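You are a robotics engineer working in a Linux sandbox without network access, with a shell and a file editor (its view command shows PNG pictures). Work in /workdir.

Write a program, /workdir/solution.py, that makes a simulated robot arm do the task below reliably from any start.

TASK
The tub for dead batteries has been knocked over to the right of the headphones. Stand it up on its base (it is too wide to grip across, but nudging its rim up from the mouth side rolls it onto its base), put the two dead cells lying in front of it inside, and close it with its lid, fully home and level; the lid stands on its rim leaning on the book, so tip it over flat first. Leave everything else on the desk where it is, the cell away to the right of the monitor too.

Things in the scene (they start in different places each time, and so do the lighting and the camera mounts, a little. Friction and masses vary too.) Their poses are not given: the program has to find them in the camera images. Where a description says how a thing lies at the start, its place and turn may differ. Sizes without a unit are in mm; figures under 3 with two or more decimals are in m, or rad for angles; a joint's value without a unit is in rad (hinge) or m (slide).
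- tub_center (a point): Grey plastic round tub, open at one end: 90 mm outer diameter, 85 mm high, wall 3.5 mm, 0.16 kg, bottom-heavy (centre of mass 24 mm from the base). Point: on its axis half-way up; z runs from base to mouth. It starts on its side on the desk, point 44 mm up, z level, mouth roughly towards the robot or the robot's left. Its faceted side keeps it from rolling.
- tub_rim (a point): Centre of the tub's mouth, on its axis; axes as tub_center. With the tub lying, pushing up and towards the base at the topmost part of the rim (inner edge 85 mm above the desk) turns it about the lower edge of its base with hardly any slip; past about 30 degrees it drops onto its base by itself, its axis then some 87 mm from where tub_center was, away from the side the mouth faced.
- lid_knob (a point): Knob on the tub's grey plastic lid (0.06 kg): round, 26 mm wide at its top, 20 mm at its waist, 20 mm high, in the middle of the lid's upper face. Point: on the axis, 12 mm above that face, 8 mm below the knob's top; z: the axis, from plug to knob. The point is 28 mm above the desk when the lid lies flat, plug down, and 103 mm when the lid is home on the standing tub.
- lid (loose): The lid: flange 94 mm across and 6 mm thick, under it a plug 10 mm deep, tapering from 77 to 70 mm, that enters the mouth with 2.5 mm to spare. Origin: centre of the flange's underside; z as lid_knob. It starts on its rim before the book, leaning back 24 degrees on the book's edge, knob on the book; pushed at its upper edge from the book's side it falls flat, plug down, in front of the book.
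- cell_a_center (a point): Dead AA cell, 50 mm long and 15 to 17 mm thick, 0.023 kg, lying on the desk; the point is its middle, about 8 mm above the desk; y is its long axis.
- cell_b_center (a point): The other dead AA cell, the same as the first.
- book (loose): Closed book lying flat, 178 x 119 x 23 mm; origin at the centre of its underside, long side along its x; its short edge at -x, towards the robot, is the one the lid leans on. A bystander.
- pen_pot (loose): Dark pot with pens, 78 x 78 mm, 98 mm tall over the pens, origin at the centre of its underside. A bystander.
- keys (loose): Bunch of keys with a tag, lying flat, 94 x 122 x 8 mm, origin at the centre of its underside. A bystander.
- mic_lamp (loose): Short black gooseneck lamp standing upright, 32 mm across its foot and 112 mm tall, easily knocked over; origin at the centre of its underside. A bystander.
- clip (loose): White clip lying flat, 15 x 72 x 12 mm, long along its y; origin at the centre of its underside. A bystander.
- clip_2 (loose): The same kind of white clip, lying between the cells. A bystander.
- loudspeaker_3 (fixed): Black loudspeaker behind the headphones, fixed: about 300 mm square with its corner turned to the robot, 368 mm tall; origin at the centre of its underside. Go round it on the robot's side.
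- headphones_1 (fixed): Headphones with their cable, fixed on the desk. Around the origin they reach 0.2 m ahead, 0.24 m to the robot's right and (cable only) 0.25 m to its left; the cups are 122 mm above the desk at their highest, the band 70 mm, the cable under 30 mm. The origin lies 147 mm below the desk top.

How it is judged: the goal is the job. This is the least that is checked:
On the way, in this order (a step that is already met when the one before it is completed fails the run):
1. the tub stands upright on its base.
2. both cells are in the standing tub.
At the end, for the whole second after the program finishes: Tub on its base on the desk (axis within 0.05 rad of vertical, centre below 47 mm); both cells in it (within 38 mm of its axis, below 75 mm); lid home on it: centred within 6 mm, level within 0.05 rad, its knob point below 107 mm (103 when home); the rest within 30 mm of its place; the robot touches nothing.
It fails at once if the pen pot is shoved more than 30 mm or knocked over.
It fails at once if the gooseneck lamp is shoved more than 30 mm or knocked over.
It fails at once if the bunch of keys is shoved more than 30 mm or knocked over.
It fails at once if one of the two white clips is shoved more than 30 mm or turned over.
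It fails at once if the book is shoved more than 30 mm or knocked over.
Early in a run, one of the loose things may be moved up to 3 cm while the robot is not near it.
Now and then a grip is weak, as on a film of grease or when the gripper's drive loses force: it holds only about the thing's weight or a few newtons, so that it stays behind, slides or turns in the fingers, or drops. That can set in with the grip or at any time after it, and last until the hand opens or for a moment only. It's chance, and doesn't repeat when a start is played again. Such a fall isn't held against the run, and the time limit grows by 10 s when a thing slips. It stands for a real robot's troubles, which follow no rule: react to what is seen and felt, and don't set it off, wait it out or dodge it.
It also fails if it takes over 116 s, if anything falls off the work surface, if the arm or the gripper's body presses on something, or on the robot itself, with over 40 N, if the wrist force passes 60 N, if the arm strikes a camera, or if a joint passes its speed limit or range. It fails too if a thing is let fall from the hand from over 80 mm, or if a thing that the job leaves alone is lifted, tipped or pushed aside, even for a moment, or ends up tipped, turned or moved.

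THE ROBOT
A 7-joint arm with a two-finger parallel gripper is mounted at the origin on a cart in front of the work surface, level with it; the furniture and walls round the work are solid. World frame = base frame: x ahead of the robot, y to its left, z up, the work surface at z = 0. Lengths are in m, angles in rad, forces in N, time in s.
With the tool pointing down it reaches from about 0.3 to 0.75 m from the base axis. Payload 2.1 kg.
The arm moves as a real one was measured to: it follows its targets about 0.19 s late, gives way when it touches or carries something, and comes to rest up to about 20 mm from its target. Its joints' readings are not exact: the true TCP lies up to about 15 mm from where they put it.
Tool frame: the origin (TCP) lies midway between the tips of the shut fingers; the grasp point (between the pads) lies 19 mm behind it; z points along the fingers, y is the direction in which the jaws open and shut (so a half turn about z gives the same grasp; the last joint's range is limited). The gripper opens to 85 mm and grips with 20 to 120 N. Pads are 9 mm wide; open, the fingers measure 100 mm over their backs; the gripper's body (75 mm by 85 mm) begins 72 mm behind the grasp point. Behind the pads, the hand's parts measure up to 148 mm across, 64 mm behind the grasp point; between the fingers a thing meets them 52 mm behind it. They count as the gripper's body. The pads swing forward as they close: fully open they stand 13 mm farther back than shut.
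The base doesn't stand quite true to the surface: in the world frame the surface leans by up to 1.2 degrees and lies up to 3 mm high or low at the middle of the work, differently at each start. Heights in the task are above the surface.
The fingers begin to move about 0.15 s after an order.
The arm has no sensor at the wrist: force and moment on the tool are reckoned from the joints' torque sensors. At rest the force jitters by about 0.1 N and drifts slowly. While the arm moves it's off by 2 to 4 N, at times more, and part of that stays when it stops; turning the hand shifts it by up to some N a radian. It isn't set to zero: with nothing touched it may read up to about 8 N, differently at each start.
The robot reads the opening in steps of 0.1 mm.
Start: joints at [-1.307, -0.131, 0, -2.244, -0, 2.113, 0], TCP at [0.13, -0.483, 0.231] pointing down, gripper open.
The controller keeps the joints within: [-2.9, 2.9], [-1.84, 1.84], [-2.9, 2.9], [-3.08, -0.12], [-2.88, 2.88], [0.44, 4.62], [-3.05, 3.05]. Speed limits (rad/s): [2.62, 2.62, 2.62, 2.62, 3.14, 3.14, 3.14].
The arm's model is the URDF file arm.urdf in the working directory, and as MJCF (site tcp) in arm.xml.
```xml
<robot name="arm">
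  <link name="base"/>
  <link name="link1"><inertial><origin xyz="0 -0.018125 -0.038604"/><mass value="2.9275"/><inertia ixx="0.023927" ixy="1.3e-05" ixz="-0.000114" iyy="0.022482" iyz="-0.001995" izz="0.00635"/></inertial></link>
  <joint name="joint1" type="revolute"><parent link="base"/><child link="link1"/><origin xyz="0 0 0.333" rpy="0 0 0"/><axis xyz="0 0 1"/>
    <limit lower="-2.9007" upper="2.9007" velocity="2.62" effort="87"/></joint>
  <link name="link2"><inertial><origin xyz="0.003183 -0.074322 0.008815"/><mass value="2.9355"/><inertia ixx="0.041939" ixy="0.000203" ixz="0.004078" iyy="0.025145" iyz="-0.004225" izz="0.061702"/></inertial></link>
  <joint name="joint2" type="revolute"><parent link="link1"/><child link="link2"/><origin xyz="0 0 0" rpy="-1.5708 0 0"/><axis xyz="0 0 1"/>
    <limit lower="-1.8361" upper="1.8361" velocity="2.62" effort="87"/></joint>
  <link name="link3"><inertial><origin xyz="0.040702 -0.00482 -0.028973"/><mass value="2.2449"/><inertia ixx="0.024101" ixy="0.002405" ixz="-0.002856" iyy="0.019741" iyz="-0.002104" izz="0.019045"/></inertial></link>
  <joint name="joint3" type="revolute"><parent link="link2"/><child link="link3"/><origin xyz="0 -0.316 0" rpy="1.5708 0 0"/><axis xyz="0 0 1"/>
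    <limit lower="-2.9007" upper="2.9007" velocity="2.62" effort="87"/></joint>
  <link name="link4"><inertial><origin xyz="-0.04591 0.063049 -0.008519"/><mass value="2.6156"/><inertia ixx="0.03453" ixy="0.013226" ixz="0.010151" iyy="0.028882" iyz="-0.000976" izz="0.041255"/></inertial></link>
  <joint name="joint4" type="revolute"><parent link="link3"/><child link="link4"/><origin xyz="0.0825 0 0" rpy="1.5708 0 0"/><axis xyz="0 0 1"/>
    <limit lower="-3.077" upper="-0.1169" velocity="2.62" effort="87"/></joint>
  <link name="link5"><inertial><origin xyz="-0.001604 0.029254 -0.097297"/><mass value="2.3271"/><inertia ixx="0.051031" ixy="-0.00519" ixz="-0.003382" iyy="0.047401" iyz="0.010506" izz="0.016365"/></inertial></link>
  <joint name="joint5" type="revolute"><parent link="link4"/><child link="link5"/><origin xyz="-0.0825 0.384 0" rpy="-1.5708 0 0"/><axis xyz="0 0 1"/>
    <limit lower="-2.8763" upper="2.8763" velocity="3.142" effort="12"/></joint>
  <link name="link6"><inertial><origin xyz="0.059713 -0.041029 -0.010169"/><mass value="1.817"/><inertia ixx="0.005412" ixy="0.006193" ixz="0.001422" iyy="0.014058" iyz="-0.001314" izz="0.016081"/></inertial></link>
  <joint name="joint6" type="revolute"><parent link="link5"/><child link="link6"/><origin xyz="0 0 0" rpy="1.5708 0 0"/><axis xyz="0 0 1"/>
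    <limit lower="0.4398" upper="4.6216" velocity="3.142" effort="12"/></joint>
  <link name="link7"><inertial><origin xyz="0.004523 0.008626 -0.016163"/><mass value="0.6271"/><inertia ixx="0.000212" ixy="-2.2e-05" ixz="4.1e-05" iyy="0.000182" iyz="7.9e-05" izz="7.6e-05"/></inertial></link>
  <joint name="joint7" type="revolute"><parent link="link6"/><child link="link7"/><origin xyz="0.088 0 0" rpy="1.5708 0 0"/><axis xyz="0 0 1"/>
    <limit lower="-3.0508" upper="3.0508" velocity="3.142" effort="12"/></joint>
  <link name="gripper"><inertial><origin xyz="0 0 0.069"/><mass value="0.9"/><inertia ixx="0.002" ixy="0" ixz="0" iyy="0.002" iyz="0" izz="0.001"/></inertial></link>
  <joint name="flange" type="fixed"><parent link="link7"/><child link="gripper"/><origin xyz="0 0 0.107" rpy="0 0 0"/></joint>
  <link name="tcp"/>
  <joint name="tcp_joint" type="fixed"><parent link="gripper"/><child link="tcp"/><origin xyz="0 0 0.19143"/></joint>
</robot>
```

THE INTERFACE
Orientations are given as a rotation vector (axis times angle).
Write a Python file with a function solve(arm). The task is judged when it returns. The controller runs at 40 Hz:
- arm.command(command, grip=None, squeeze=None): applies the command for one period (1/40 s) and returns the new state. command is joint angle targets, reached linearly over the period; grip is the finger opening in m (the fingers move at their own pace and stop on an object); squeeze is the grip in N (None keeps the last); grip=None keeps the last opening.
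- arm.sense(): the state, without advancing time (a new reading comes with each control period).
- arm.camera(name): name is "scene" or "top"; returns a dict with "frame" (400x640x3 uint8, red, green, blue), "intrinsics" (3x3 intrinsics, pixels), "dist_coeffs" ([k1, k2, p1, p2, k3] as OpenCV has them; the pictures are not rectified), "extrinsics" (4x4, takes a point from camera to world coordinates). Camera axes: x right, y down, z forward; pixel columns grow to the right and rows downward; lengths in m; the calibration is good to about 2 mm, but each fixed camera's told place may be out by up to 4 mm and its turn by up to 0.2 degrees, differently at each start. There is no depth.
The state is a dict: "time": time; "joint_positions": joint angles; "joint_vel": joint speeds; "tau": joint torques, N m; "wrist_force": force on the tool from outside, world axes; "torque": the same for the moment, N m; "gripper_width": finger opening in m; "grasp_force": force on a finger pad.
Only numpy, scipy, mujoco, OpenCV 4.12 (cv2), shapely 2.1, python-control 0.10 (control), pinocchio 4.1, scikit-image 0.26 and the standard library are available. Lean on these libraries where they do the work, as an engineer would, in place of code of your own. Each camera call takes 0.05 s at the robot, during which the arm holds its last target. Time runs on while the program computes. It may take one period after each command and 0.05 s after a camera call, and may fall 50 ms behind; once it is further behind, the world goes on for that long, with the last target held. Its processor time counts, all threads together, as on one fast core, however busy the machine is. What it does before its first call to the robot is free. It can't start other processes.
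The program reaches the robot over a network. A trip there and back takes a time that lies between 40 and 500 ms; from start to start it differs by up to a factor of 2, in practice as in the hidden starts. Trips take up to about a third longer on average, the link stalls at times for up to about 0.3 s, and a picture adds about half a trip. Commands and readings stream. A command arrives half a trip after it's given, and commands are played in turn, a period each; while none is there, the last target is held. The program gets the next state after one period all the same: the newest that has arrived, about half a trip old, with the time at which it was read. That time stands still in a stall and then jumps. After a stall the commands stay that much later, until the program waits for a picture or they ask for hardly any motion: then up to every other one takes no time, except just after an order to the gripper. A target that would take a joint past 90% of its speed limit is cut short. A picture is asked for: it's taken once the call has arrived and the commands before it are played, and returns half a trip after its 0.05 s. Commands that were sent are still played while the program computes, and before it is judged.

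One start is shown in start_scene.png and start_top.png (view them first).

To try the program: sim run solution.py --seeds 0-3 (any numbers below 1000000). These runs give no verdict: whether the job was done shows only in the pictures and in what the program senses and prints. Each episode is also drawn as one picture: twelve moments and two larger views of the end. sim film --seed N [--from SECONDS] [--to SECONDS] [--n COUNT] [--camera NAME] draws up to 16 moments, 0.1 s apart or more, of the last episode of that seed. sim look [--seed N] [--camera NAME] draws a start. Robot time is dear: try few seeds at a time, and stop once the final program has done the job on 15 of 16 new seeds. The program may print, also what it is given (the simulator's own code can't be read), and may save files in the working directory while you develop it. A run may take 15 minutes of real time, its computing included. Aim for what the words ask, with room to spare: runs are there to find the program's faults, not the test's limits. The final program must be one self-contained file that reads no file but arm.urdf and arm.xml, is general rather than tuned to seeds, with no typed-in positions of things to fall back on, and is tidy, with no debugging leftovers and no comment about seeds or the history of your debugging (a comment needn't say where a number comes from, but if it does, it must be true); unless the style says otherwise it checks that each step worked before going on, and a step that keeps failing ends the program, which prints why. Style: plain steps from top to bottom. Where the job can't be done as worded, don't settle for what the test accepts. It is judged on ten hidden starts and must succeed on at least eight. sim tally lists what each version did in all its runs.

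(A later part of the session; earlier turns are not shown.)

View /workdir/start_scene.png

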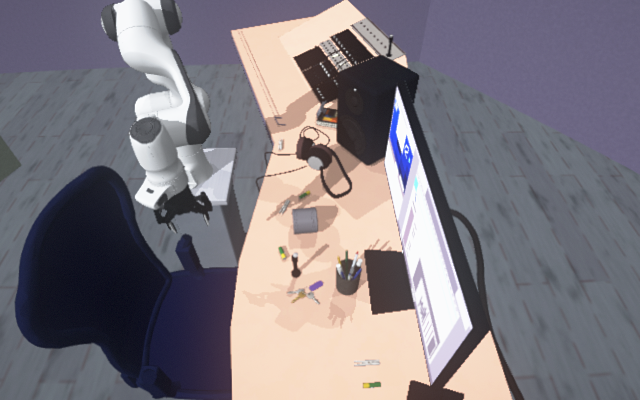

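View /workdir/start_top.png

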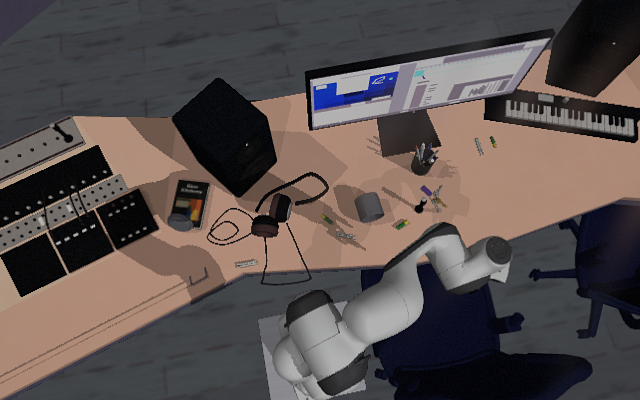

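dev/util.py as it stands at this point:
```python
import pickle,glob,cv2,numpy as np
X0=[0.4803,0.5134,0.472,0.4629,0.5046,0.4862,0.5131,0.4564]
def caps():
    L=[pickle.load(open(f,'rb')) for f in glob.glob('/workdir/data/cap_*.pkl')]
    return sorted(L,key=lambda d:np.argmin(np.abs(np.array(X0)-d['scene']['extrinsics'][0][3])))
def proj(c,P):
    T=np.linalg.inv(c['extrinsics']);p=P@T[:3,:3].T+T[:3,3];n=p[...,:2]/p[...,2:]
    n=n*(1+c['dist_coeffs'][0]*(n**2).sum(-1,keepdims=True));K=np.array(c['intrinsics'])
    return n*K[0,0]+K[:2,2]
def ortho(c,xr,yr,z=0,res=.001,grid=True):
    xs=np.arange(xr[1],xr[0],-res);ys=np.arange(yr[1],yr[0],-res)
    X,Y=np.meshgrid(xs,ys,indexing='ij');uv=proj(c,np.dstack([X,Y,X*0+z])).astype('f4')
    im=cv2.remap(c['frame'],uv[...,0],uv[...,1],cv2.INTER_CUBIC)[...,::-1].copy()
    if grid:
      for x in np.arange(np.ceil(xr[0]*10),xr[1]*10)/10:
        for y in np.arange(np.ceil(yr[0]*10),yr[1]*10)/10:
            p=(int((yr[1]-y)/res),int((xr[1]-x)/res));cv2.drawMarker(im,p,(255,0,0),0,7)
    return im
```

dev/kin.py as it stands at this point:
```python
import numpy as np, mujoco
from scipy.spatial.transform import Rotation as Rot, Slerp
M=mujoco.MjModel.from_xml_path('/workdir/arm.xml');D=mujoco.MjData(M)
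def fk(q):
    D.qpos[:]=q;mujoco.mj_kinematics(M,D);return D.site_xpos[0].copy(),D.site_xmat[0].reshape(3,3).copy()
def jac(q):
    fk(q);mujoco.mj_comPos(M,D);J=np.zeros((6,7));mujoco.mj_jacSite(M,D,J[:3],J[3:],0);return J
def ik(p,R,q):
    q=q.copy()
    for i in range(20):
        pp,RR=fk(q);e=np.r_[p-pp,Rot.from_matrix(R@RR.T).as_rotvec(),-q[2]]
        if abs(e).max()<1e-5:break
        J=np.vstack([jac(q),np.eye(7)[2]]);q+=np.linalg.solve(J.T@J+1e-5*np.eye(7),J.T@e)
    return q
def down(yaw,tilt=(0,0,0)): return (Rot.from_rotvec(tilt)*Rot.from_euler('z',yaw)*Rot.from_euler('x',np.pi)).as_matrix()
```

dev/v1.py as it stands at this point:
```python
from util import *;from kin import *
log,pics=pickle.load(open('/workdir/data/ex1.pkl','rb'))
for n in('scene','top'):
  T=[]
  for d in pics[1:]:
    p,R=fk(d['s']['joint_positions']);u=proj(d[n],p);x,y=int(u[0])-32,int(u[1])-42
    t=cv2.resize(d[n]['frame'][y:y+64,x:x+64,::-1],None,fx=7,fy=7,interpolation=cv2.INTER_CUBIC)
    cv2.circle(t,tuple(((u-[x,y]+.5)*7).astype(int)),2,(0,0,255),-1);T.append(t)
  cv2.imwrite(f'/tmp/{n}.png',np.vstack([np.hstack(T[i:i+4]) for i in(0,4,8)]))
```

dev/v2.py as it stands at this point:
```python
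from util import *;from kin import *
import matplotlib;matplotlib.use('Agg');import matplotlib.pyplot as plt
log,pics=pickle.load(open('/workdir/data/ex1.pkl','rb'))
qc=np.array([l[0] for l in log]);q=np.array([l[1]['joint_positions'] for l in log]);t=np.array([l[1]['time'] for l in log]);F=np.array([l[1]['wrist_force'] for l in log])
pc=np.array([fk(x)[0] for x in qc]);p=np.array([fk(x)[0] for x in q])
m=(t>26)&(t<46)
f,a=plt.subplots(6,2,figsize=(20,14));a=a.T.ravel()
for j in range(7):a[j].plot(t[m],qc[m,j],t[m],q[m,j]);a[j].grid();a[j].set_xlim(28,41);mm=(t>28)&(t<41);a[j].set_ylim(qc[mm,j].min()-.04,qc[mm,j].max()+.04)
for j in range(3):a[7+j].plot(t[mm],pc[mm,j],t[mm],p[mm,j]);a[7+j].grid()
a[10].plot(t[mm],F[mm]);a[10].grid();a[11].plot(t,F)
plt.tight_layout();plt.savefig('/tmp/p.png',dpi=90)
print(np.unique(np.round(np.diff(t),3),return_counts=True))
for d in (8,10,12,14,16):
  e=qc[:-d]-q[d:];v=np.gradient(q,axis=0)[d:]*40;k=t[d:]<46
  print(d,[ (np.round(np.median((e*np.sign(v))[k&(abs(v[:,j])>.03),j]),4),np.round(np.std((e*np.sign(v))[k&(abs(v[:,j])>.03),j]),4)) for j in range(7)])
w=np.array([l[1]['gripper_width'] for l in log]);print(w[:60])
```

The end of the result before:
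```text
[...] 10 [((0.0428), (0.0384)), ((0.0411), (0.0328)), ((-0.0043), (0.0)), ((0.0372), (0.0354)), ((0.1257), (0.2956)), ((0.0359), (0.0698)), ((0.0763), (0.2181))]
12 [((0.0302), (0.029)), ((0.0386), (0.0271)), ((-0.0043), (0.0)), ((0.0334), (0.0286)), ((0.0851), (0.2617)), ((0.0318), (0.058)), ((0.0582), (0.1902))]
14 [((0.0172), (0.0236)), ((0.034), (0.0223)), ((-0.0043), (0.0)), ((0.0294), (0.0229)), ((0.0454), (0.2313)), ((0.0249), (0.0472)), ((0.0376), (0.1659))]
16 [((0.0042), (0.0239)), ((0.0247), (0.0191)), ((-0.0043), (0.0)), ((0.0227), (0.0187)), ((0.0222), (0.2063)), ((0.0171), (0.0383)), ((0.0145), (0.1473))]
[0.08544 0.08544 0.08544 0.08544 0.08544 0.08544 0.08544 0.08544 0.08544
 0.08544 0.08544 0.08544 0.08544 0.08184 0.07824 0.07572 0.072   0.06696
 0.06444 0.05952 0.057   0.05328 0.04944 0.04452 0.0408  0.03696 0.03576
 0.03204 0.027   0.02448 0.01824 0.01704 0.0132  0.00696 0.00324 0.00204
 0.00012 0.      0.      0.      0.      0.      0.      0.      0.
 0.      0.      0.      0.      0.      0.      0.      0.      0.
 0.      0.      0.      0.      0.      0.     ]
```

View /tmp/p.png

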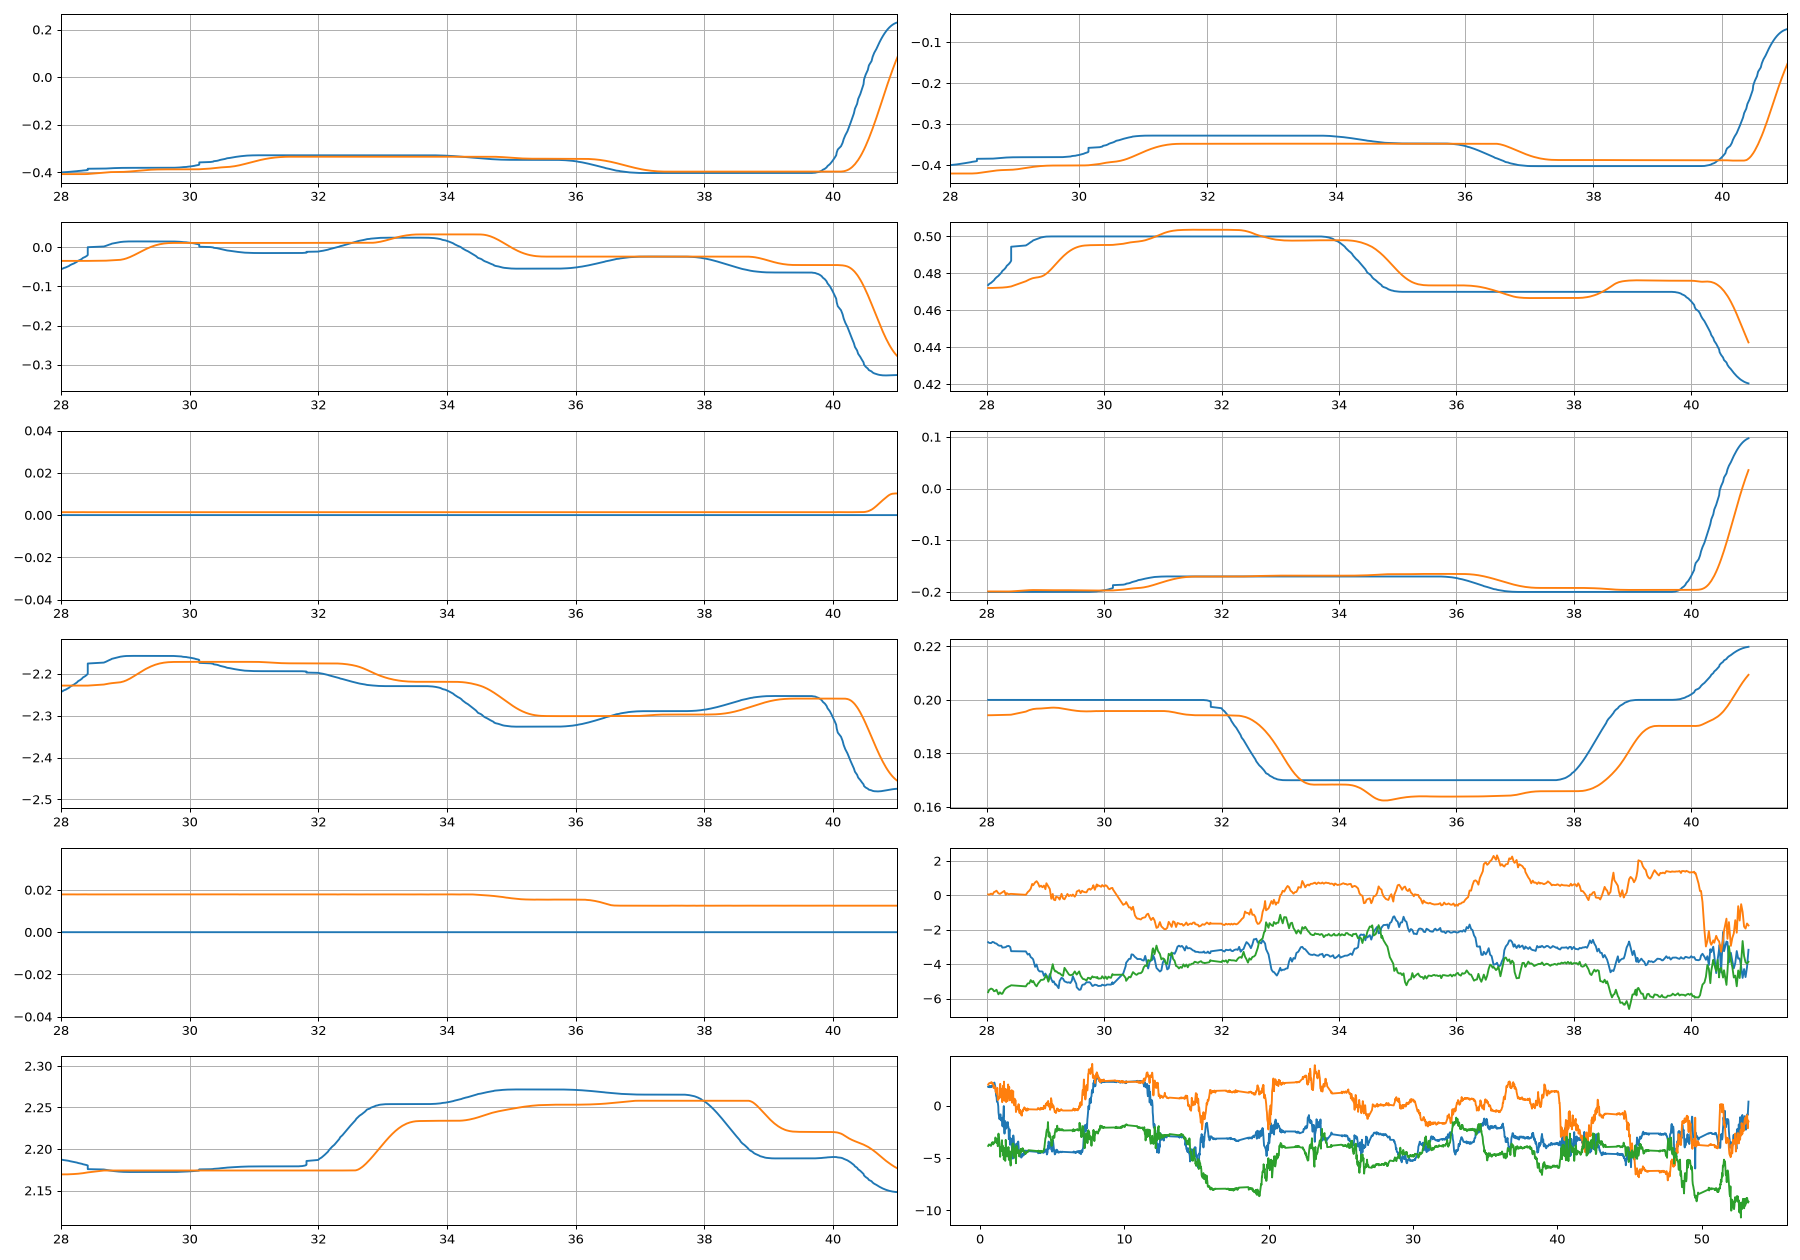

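```bash
cd /workdir/dev; cat > v3.py <<'E'
from util import *;from kin import *
import matplotlib;matplotlib.use('Agg');import matplotlib.pyplot as plt
log,pics=pickle.load(open('/workdir/data/ex1.pkl','rb'))
log=[l for l in log if l[1]['time']<46]
qc=np.array([l[0] for l in log]);q=np.array([l[1]['joint_positions'] for l in log]);t=np.array([l[1]['time'] for l in log]);v=np.array([l[1]['joint_vel'] for l in log])
from scipy.ndimage import median_filter
f,a=plt.subplots(2,4,figsize=(20,10));a=a.ravel()
for j in (0,1,3,4,5,6):
  for d in (6,7,8,9,10,11):
    e=qc[:-d,j]-q[d:,j];vv=v[d:,j];k=abs(vv)>.01;acc=np.gradient(v[:,j])[d:]*40
    A=np.c_[vv,np.sign(vv),vv*0+1][k];w=np.ones(k.sum())
    for it in range(20):
        c=np.linalg.lstsq(A*w[:,None],e[k]*w,rcond=None)[0];r=e[k]-A@c;w=1/np.sqrt(np.maximum(abs(r),.001))
    print(j,d,c.round(4),np.median(abs(r)).round(4))
    if d==8:a[j].plot(vv,e-.19*vv,'.');a[j].set_xlim(-.4,.4);a[j].set_ylim(-.06,.06);a[j].grid()
plt.tight_layout();plt.savefig('/tmp/p.png',dpi=80)
E
python v3.py
```

View /tmp/p.png

```text
0 6 [0.2103 0.0073 0.0005] 0.0142
0 7 [0.1899 0.0079 0.0003] 0.0123
0 8 [0.1674 0.008  0.0004] 0.0102
0 9 [0.1454 0.008  0.0005] 0.0085
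0 10 [0.1234 0.008  0.0005] 0.0067
0 11 [0.099  0.0081 0.0003] 0.0048
1 6 [ 0.251   0.0111 -0.0139] 0.0119
1 7 [ 0.2379  0.0115 -0.0138] 0.0107
1 8 [ 0.2222  0.012  -0.0137] 0.0097
1 9 [ 0.2013  0.0127 -0.0137] 0.0088
1 10 [ 0.1816  0.0131 -0.0139] 0.0075
1 11 [ 0.1646  0.0132 -0.0141] 0.0064
3 6 [ 0.2397  0.0153 -0.0063] 0.0129
3 7 [ 0.2258  0.0154 -0.0062] 0.0116
3 8 [ 0.213   0.0156 -0.0059] 0.01
3 9 [ 0.1967  0.0159 -0.0056] 0.0089
3 10 [ 0.1805  0.016  -0.005 ] 0.0081
3 11 [ 0.1622  0.0156 -0.004 ] 0.0071
4 6 [0.2795 0.0097 0.0069] 0.0393
4 7 [0.2508 0.0102 0.0076] 0.03
4 8 [0.2272 0.0101 0.0083] 0.0248
4 9 [0.2038 0.0094 0.0081] 0.0232
4 10 [0.1731 0.0121 0.0079] 0.0233
4 11 [0.1489 0.0116 0.0097] 0.0234
5 6 [ 0.2129  0.0208 -0.0024] 0.0095
5 7 [ 0.1939  0.022  -0.0034] 0.0095
5 8 [ 0.1712  0.0229 -0.0041] 0.0092
5 9 [ 0.1507  0.0236 -0.0049] 0.008
5 10 [ 0.1271  0.0242 -0.0055] 0.0064
5 11 [ 0.1026  0.0243 -0.0059] 0.0056
6 6 [0.2514 0.015  0.0007] 0.0243
6 7 [2.258e-01 1.580e-02 2.000e-04] 0.0204
6 8 [ 0.2014  0.0161 -0.0006] 0.0171
6 9 [ 0.1712  0.0165 -0.0006] 0.0132
6 10 [ 0.1439  0.0162 -0.0009] 0.0108
6 11 [ 0.1167  0.0166 -0.0008] 0.0086
```

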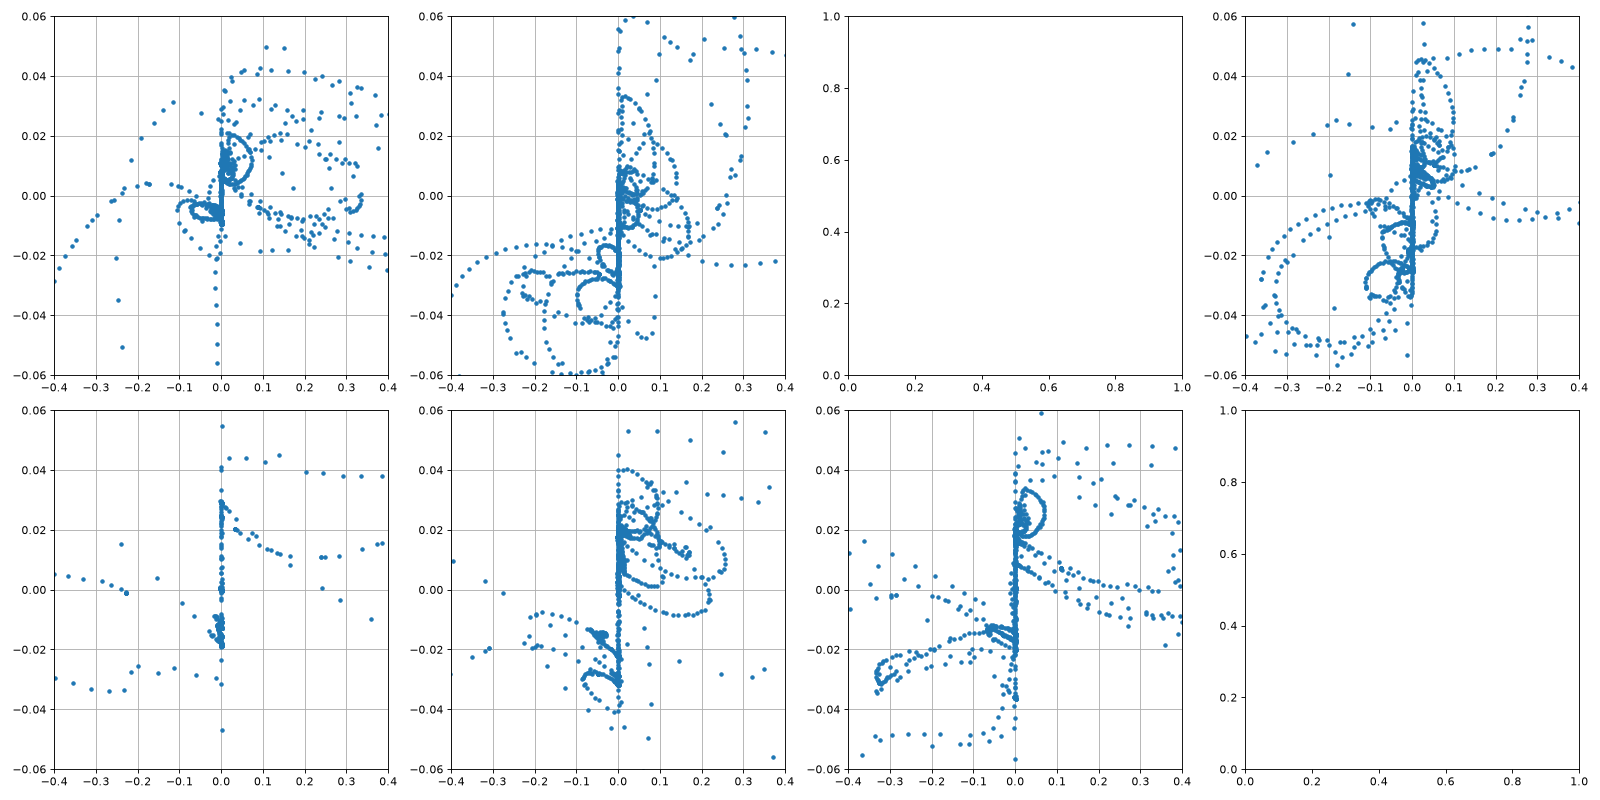

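```bash
cd /workdir/dev; cat > v4.py <<'E'
from util import *;from kin import *
import matplotlib;matplotlib.use('Agg');import matplotlib.pyplot as plt
from scipy.signal import savgol_filter
from scipy.optimize import least_squares
log,pics=pickle.load(open('/workdir/data/ex1.pkl','rb'))
log=[l for l in log if l[1]['time']<46]
qc=np.array([l[0] for l in log]);q=np.array([l[1]['joint_positions'] for l in log]);t=np.array([l[1]['time'] for l in log]);v=np.array([l[1]['joint_vel'] for l in log])
# uniform clock per burst
tc=np.zeros(len(t));br=np.r_[0,np.where(np.diff(t)>.5)[0]+1,len(t)];bad=np.zeros(len(t),bool)
for a,b in zip(br[:-1],br[1:]):
    i=np.arange(b-a)*.025;o=t[a:b]-i;tc[a:b]=i+np.percentile(o,70)
    s=np.where(np.diff(t[a:b])>.1)[0]
    if len(s):bad[a+max(s[0]-15,0):b]=True
tu,iu=np.unique(t,return_index=True);g=np.arange(tu[0],tu[-1],.025)
I=lambda x,xp,Y:np.array([np.interp(x,xp,y) for y in Y.T]).T
Q=I(g,tu,q[iu]);V=I(g,tu,v[iu]);A=savgol_filter(V,7,2,deriv=1,delta=.025,axis=0);B=np.interp(g,t,bad*1.)>0
Js=np.array([jac(x) for x in Q]);Ms=[];G=[]
for x in Q:
    D.qpos[:]=x;D.qvel[:]=0;mujoco.mj_forward(M,D);m=np.array([np.zeros(7)]*7)
    for j in range(7):mujoco.mj_mulM(M,D,m[j],np.eye(7)[j])
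    Ms.append(m);G.append(D.qfrc_bias.copy())
Ms=np.array(Ms);G=np.array(G)
JJp=np.einsum('nij,nik->njk',Js[:,:3],Js[:,:3]);JJr=np.einsum('nij,nik->njk',Js[:,3:],Js[:,3:])
mv=lambda A,x:np.einsum('njk,nk->nj',A,x)
Kq=np.array([40,30,50,25,35,25,10.]);Dq=np.array([4,6,5,5,3,2,1.])
mov=(abs(V)>.015)&~B[:,None]
def tau(x):
    e=I(g-x[0],tc,qc)-Q
    return Kq*e+x[1]*mv(JJp,e)+x[2]*mv(JJr,e)-x[5]*Dq*V-x[3]*mv(JJp,V)-x[4]*mv(JJr,V)-x[6]*mv(Ms,A)+x[7]*Js[:,2]
def res(x):return (tau(x)-x[8:15]*np.sign(V))[mov]
r=least_squares(res,np.r_[.25,400,15,37,2,1,1,0,np.ones(7)],loss='soft_l1',f_scale=.1);print(r.x.round(3),np.median(abs(r.fun)))
T=tau(r.x);f,a=plt.subplots(2,4,figsize=(20,10));a=a.ravel()
for j in range(7):a[j].plot(V[~B,j],T[~B,j],'.');a[j].set_xlim(-.4,.4);a[j].set_ylim(-3,3);a[j].grid()
plt.tight_layout();plt.savefig('/tmp/p.png',dpi=70)
E
python v4.py
```

View /tmp/p.png

```text
[ 0.346 11.189 -7.455 -5.517 -0.578  0.662  0.043 -0.34   0.122  0.249
  0.66   0.195  0.087  0.207  0.059] 0.14368764515951565
```

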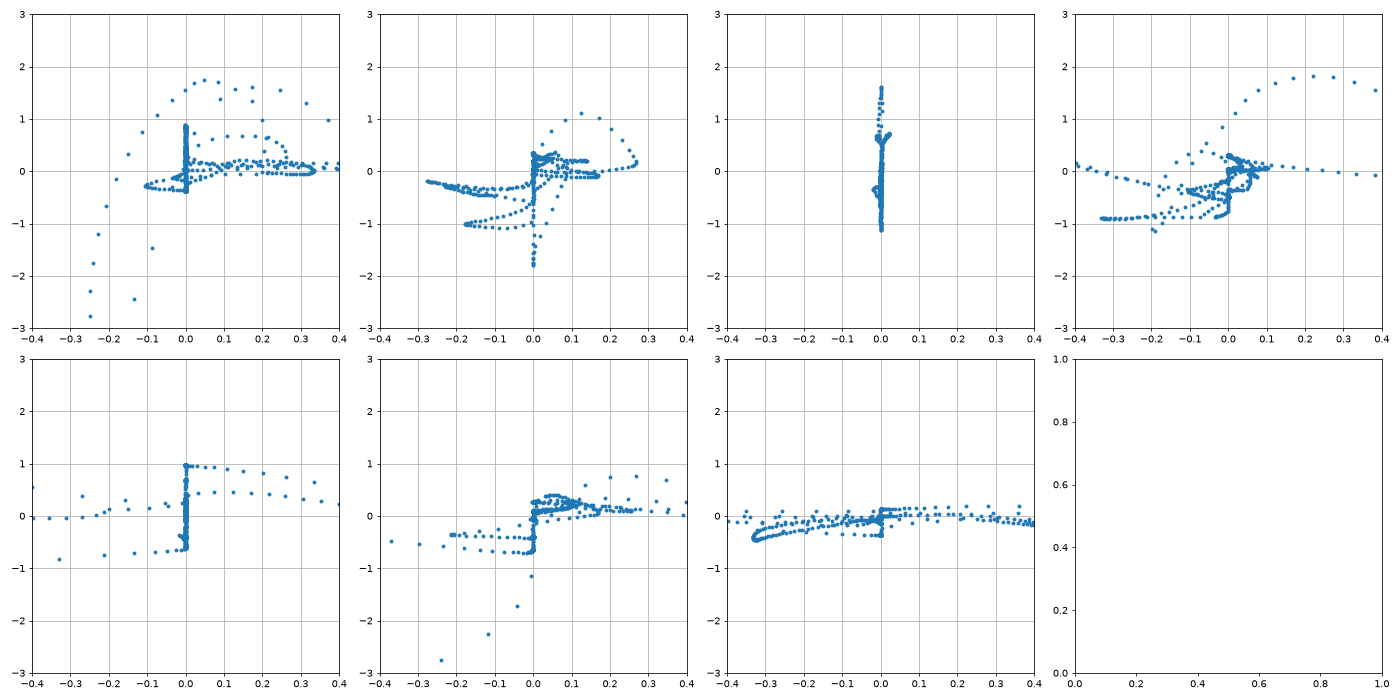

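```bash
cd /workdir/dev; which gcc g++; python -c "import numba"; cat > v5.py <<'E'
exec(open('v4.py').read().split('def tau')[0])
from scipy.optimize import least_squares
Mi=np.linalg.inv(Ms)
def sim(X):  # X: (n,P) batch
    n=len(X);qq=np.tile(Q[0],(n,1));vv=qq*0;out=[]
    h=.025/2;f=X[:,8:15]
    C=[np.array([I(g+k*h-x[0],tc,qc) for x in X]) for k in range(2)]
    for i in range(len(g)):
        out.append(qq.copy())
        if B[i]: qq=np.tile(Q[min(i+1,len(g)-1)],(n,1));vv=np.tile(V[i],(n,1));continue
        K=np.diag(Kq)*X[:,6,None,None]+X[:,1,None,None]*JJp[i]+X[:,2,None,None]*JJr[i]
        Dm=np.diag(Dq)*X[:,5,None,None]+X[:,3,None,None]*JJp[i]+X[:,4,None,None]*JJr[i]
        for k in range(2):
            b=np.einsum('njk,nk->nj',K,C[k][:,i]-qq)-X[:,7,None]*Js[i,2]+vv@Ms[i]/h
            Am=Ms[i]/h+Dm
            for it in range(3):
              for j in range(7):
                r=b[:,j]-(Am[:,j]*vv).sum(1)+Am[:,j,j]*vv[:,j]
                vv[:,j]=np.sign(r)*np.maximum(abs(r)-f[:,j],0)/Am[:,j,j]
            qq=qq+h*vv
    return np.array(out).transpose(1,0,2)
W=(~B)[:,None]/(1+abs(V).max(1,keepdims=True)/.05)
W=np.minimum.reduce([np.roll(W,k,0) for k in range(-6,7)])
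x0=np.r_[.2,400,15,37,2,1,1,1,np.ones(6),.4];sc=np.r_[.1,200,10,20,2,.5,.5,1,np.ones(7)*.5]
def res(x):return ((sim(x[None])[0]-Q)*W).ravel()
def jc(x):
    S=sim(np.vstack([x,x+np.diag(sc*.02)]));return ((S[1:]-S[0])*W).reshape(len(x),-1).T/(sc*.02)
r=least_squares(res,x0,jc,x_scale=sc,loss='soft_l1',f_scale=.002,max_nfev=25);print(r.x.round(3),np.sqrt((r.fun**2).mean()))
S=sim(r.x[None])[0];C=I(g,tc,qc)
f,a=plt.subplots(7,1,figsize=(20,14))
for j in range(7):a[j].plot(g,C[:,j]-Q[:,j],g,C[:,j]-S[:,j]);a[j].set_ylim(-.06,.06);a[j].grid()
plt.tight_layout();plt.savefig('/tmp/p.png',dpi=80)
E
time python v5.py
```

View /tmp/p.png

```text
[2.7100e-01 2.3349e+02 2.0381e+01 9.1230e+00 2.8540e+00 1.9910e+00
 1.6550e+00 2.7180e+00 1.1340e+00 1.3300e-01 1.1980e+00 9.1000e-01
 1.9060e+00 1.1720e+00 4.8600e-01] 0.0012948998395041651
which: no gcc in (/usr/local/sbin:/usr/local/bin:/usr/sbin:/usr/bin:/sbin:/bin)
which: no g++ in (/usr/local/sbin:/usr/local/bin:/usr/sbin:/usr/bin:/sbin:/bin)
Traceback (most recent call last):
  File "<string>", line 1, in <module>
    import numba
ModuleNotFoundError: No module named 'numba'

real	0m19.067s
user	0m27.090s
sys	0m0.099s
```

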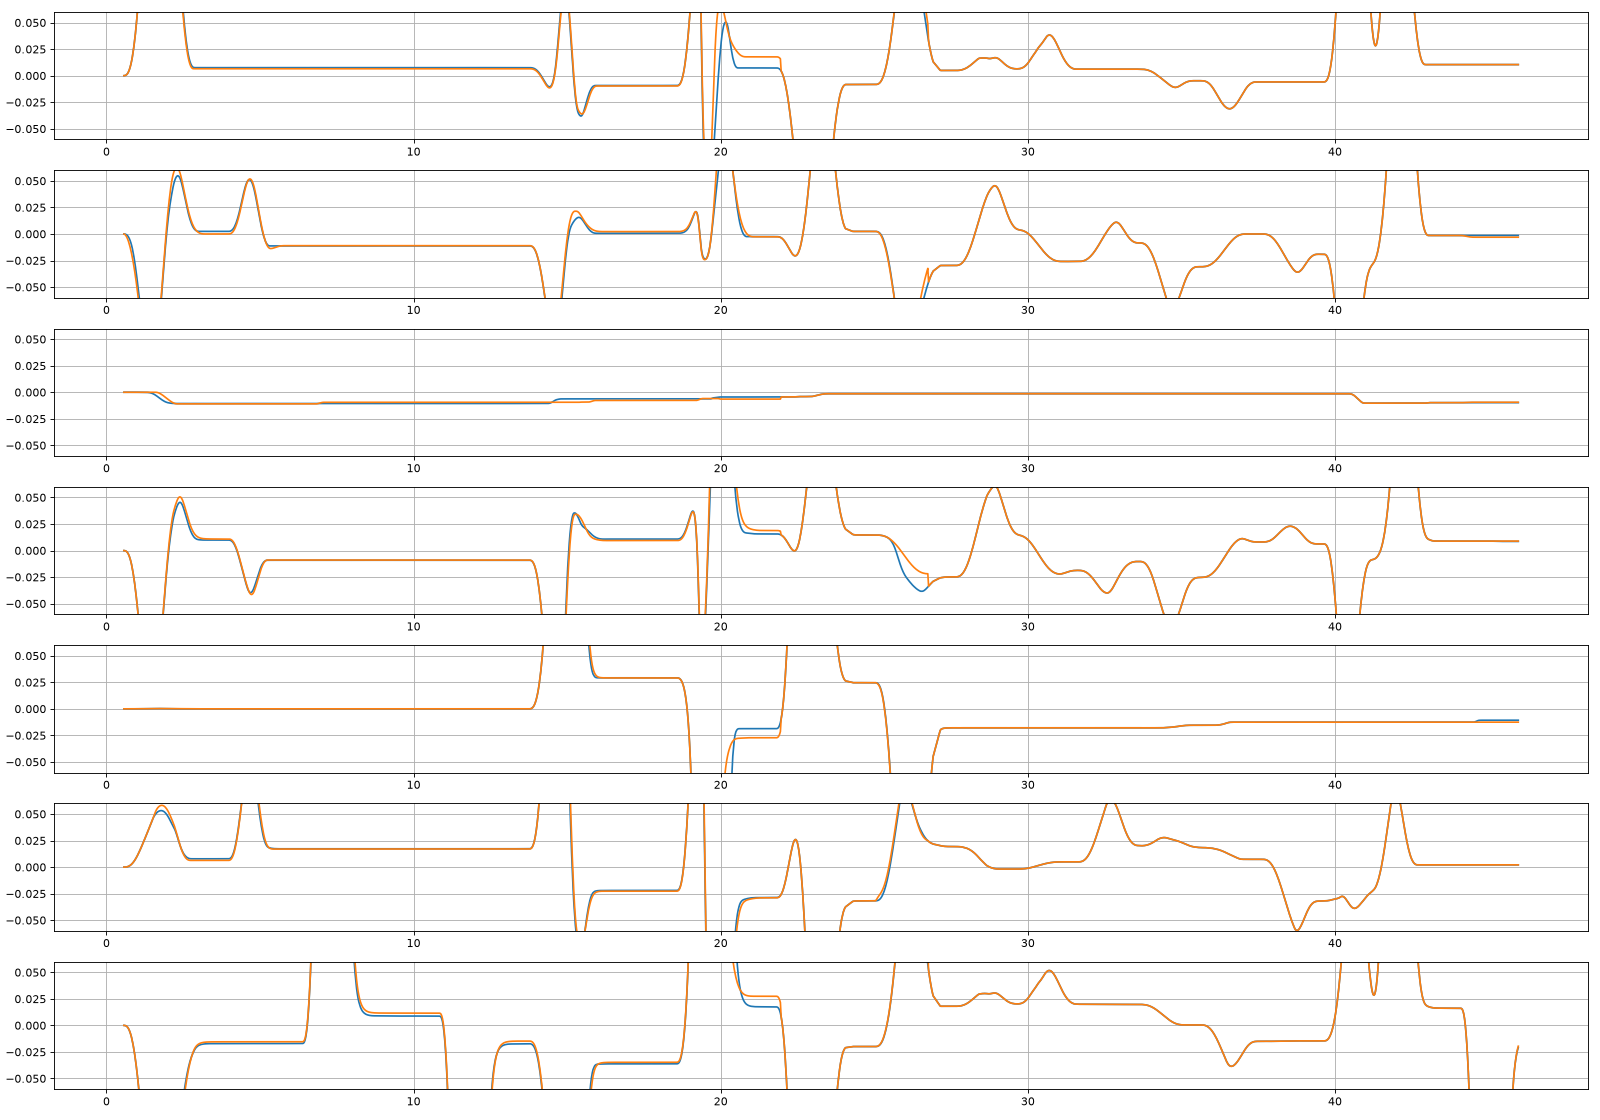

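```bash
cd /workdir/dev; sed -i 's/    if len(s):bad.*/    for k in s:\n        if abs(v[a+max(k-10,0):a+k+50]).max()>.3: bad[a+max(k-15,0):min(a+k+70,b)]=True/' v4.py; sed -i 's/max_nfev=25/max_nfev=40/;s/print(r.x.round(3)/np.set_printoptions(suppress=True);print(B.mean(),r.x.round(3)/' v5.py; python v5.py
```

View /tmp/p.png

```text
0.0682443588332416 [  0.348 431.323  22.635  -5.013   1.594   0.837   1.721   4.618   1.123
   1.377   1.422   1.112   1.577   1.563   0.49 ] 0.0021117930647371105
```

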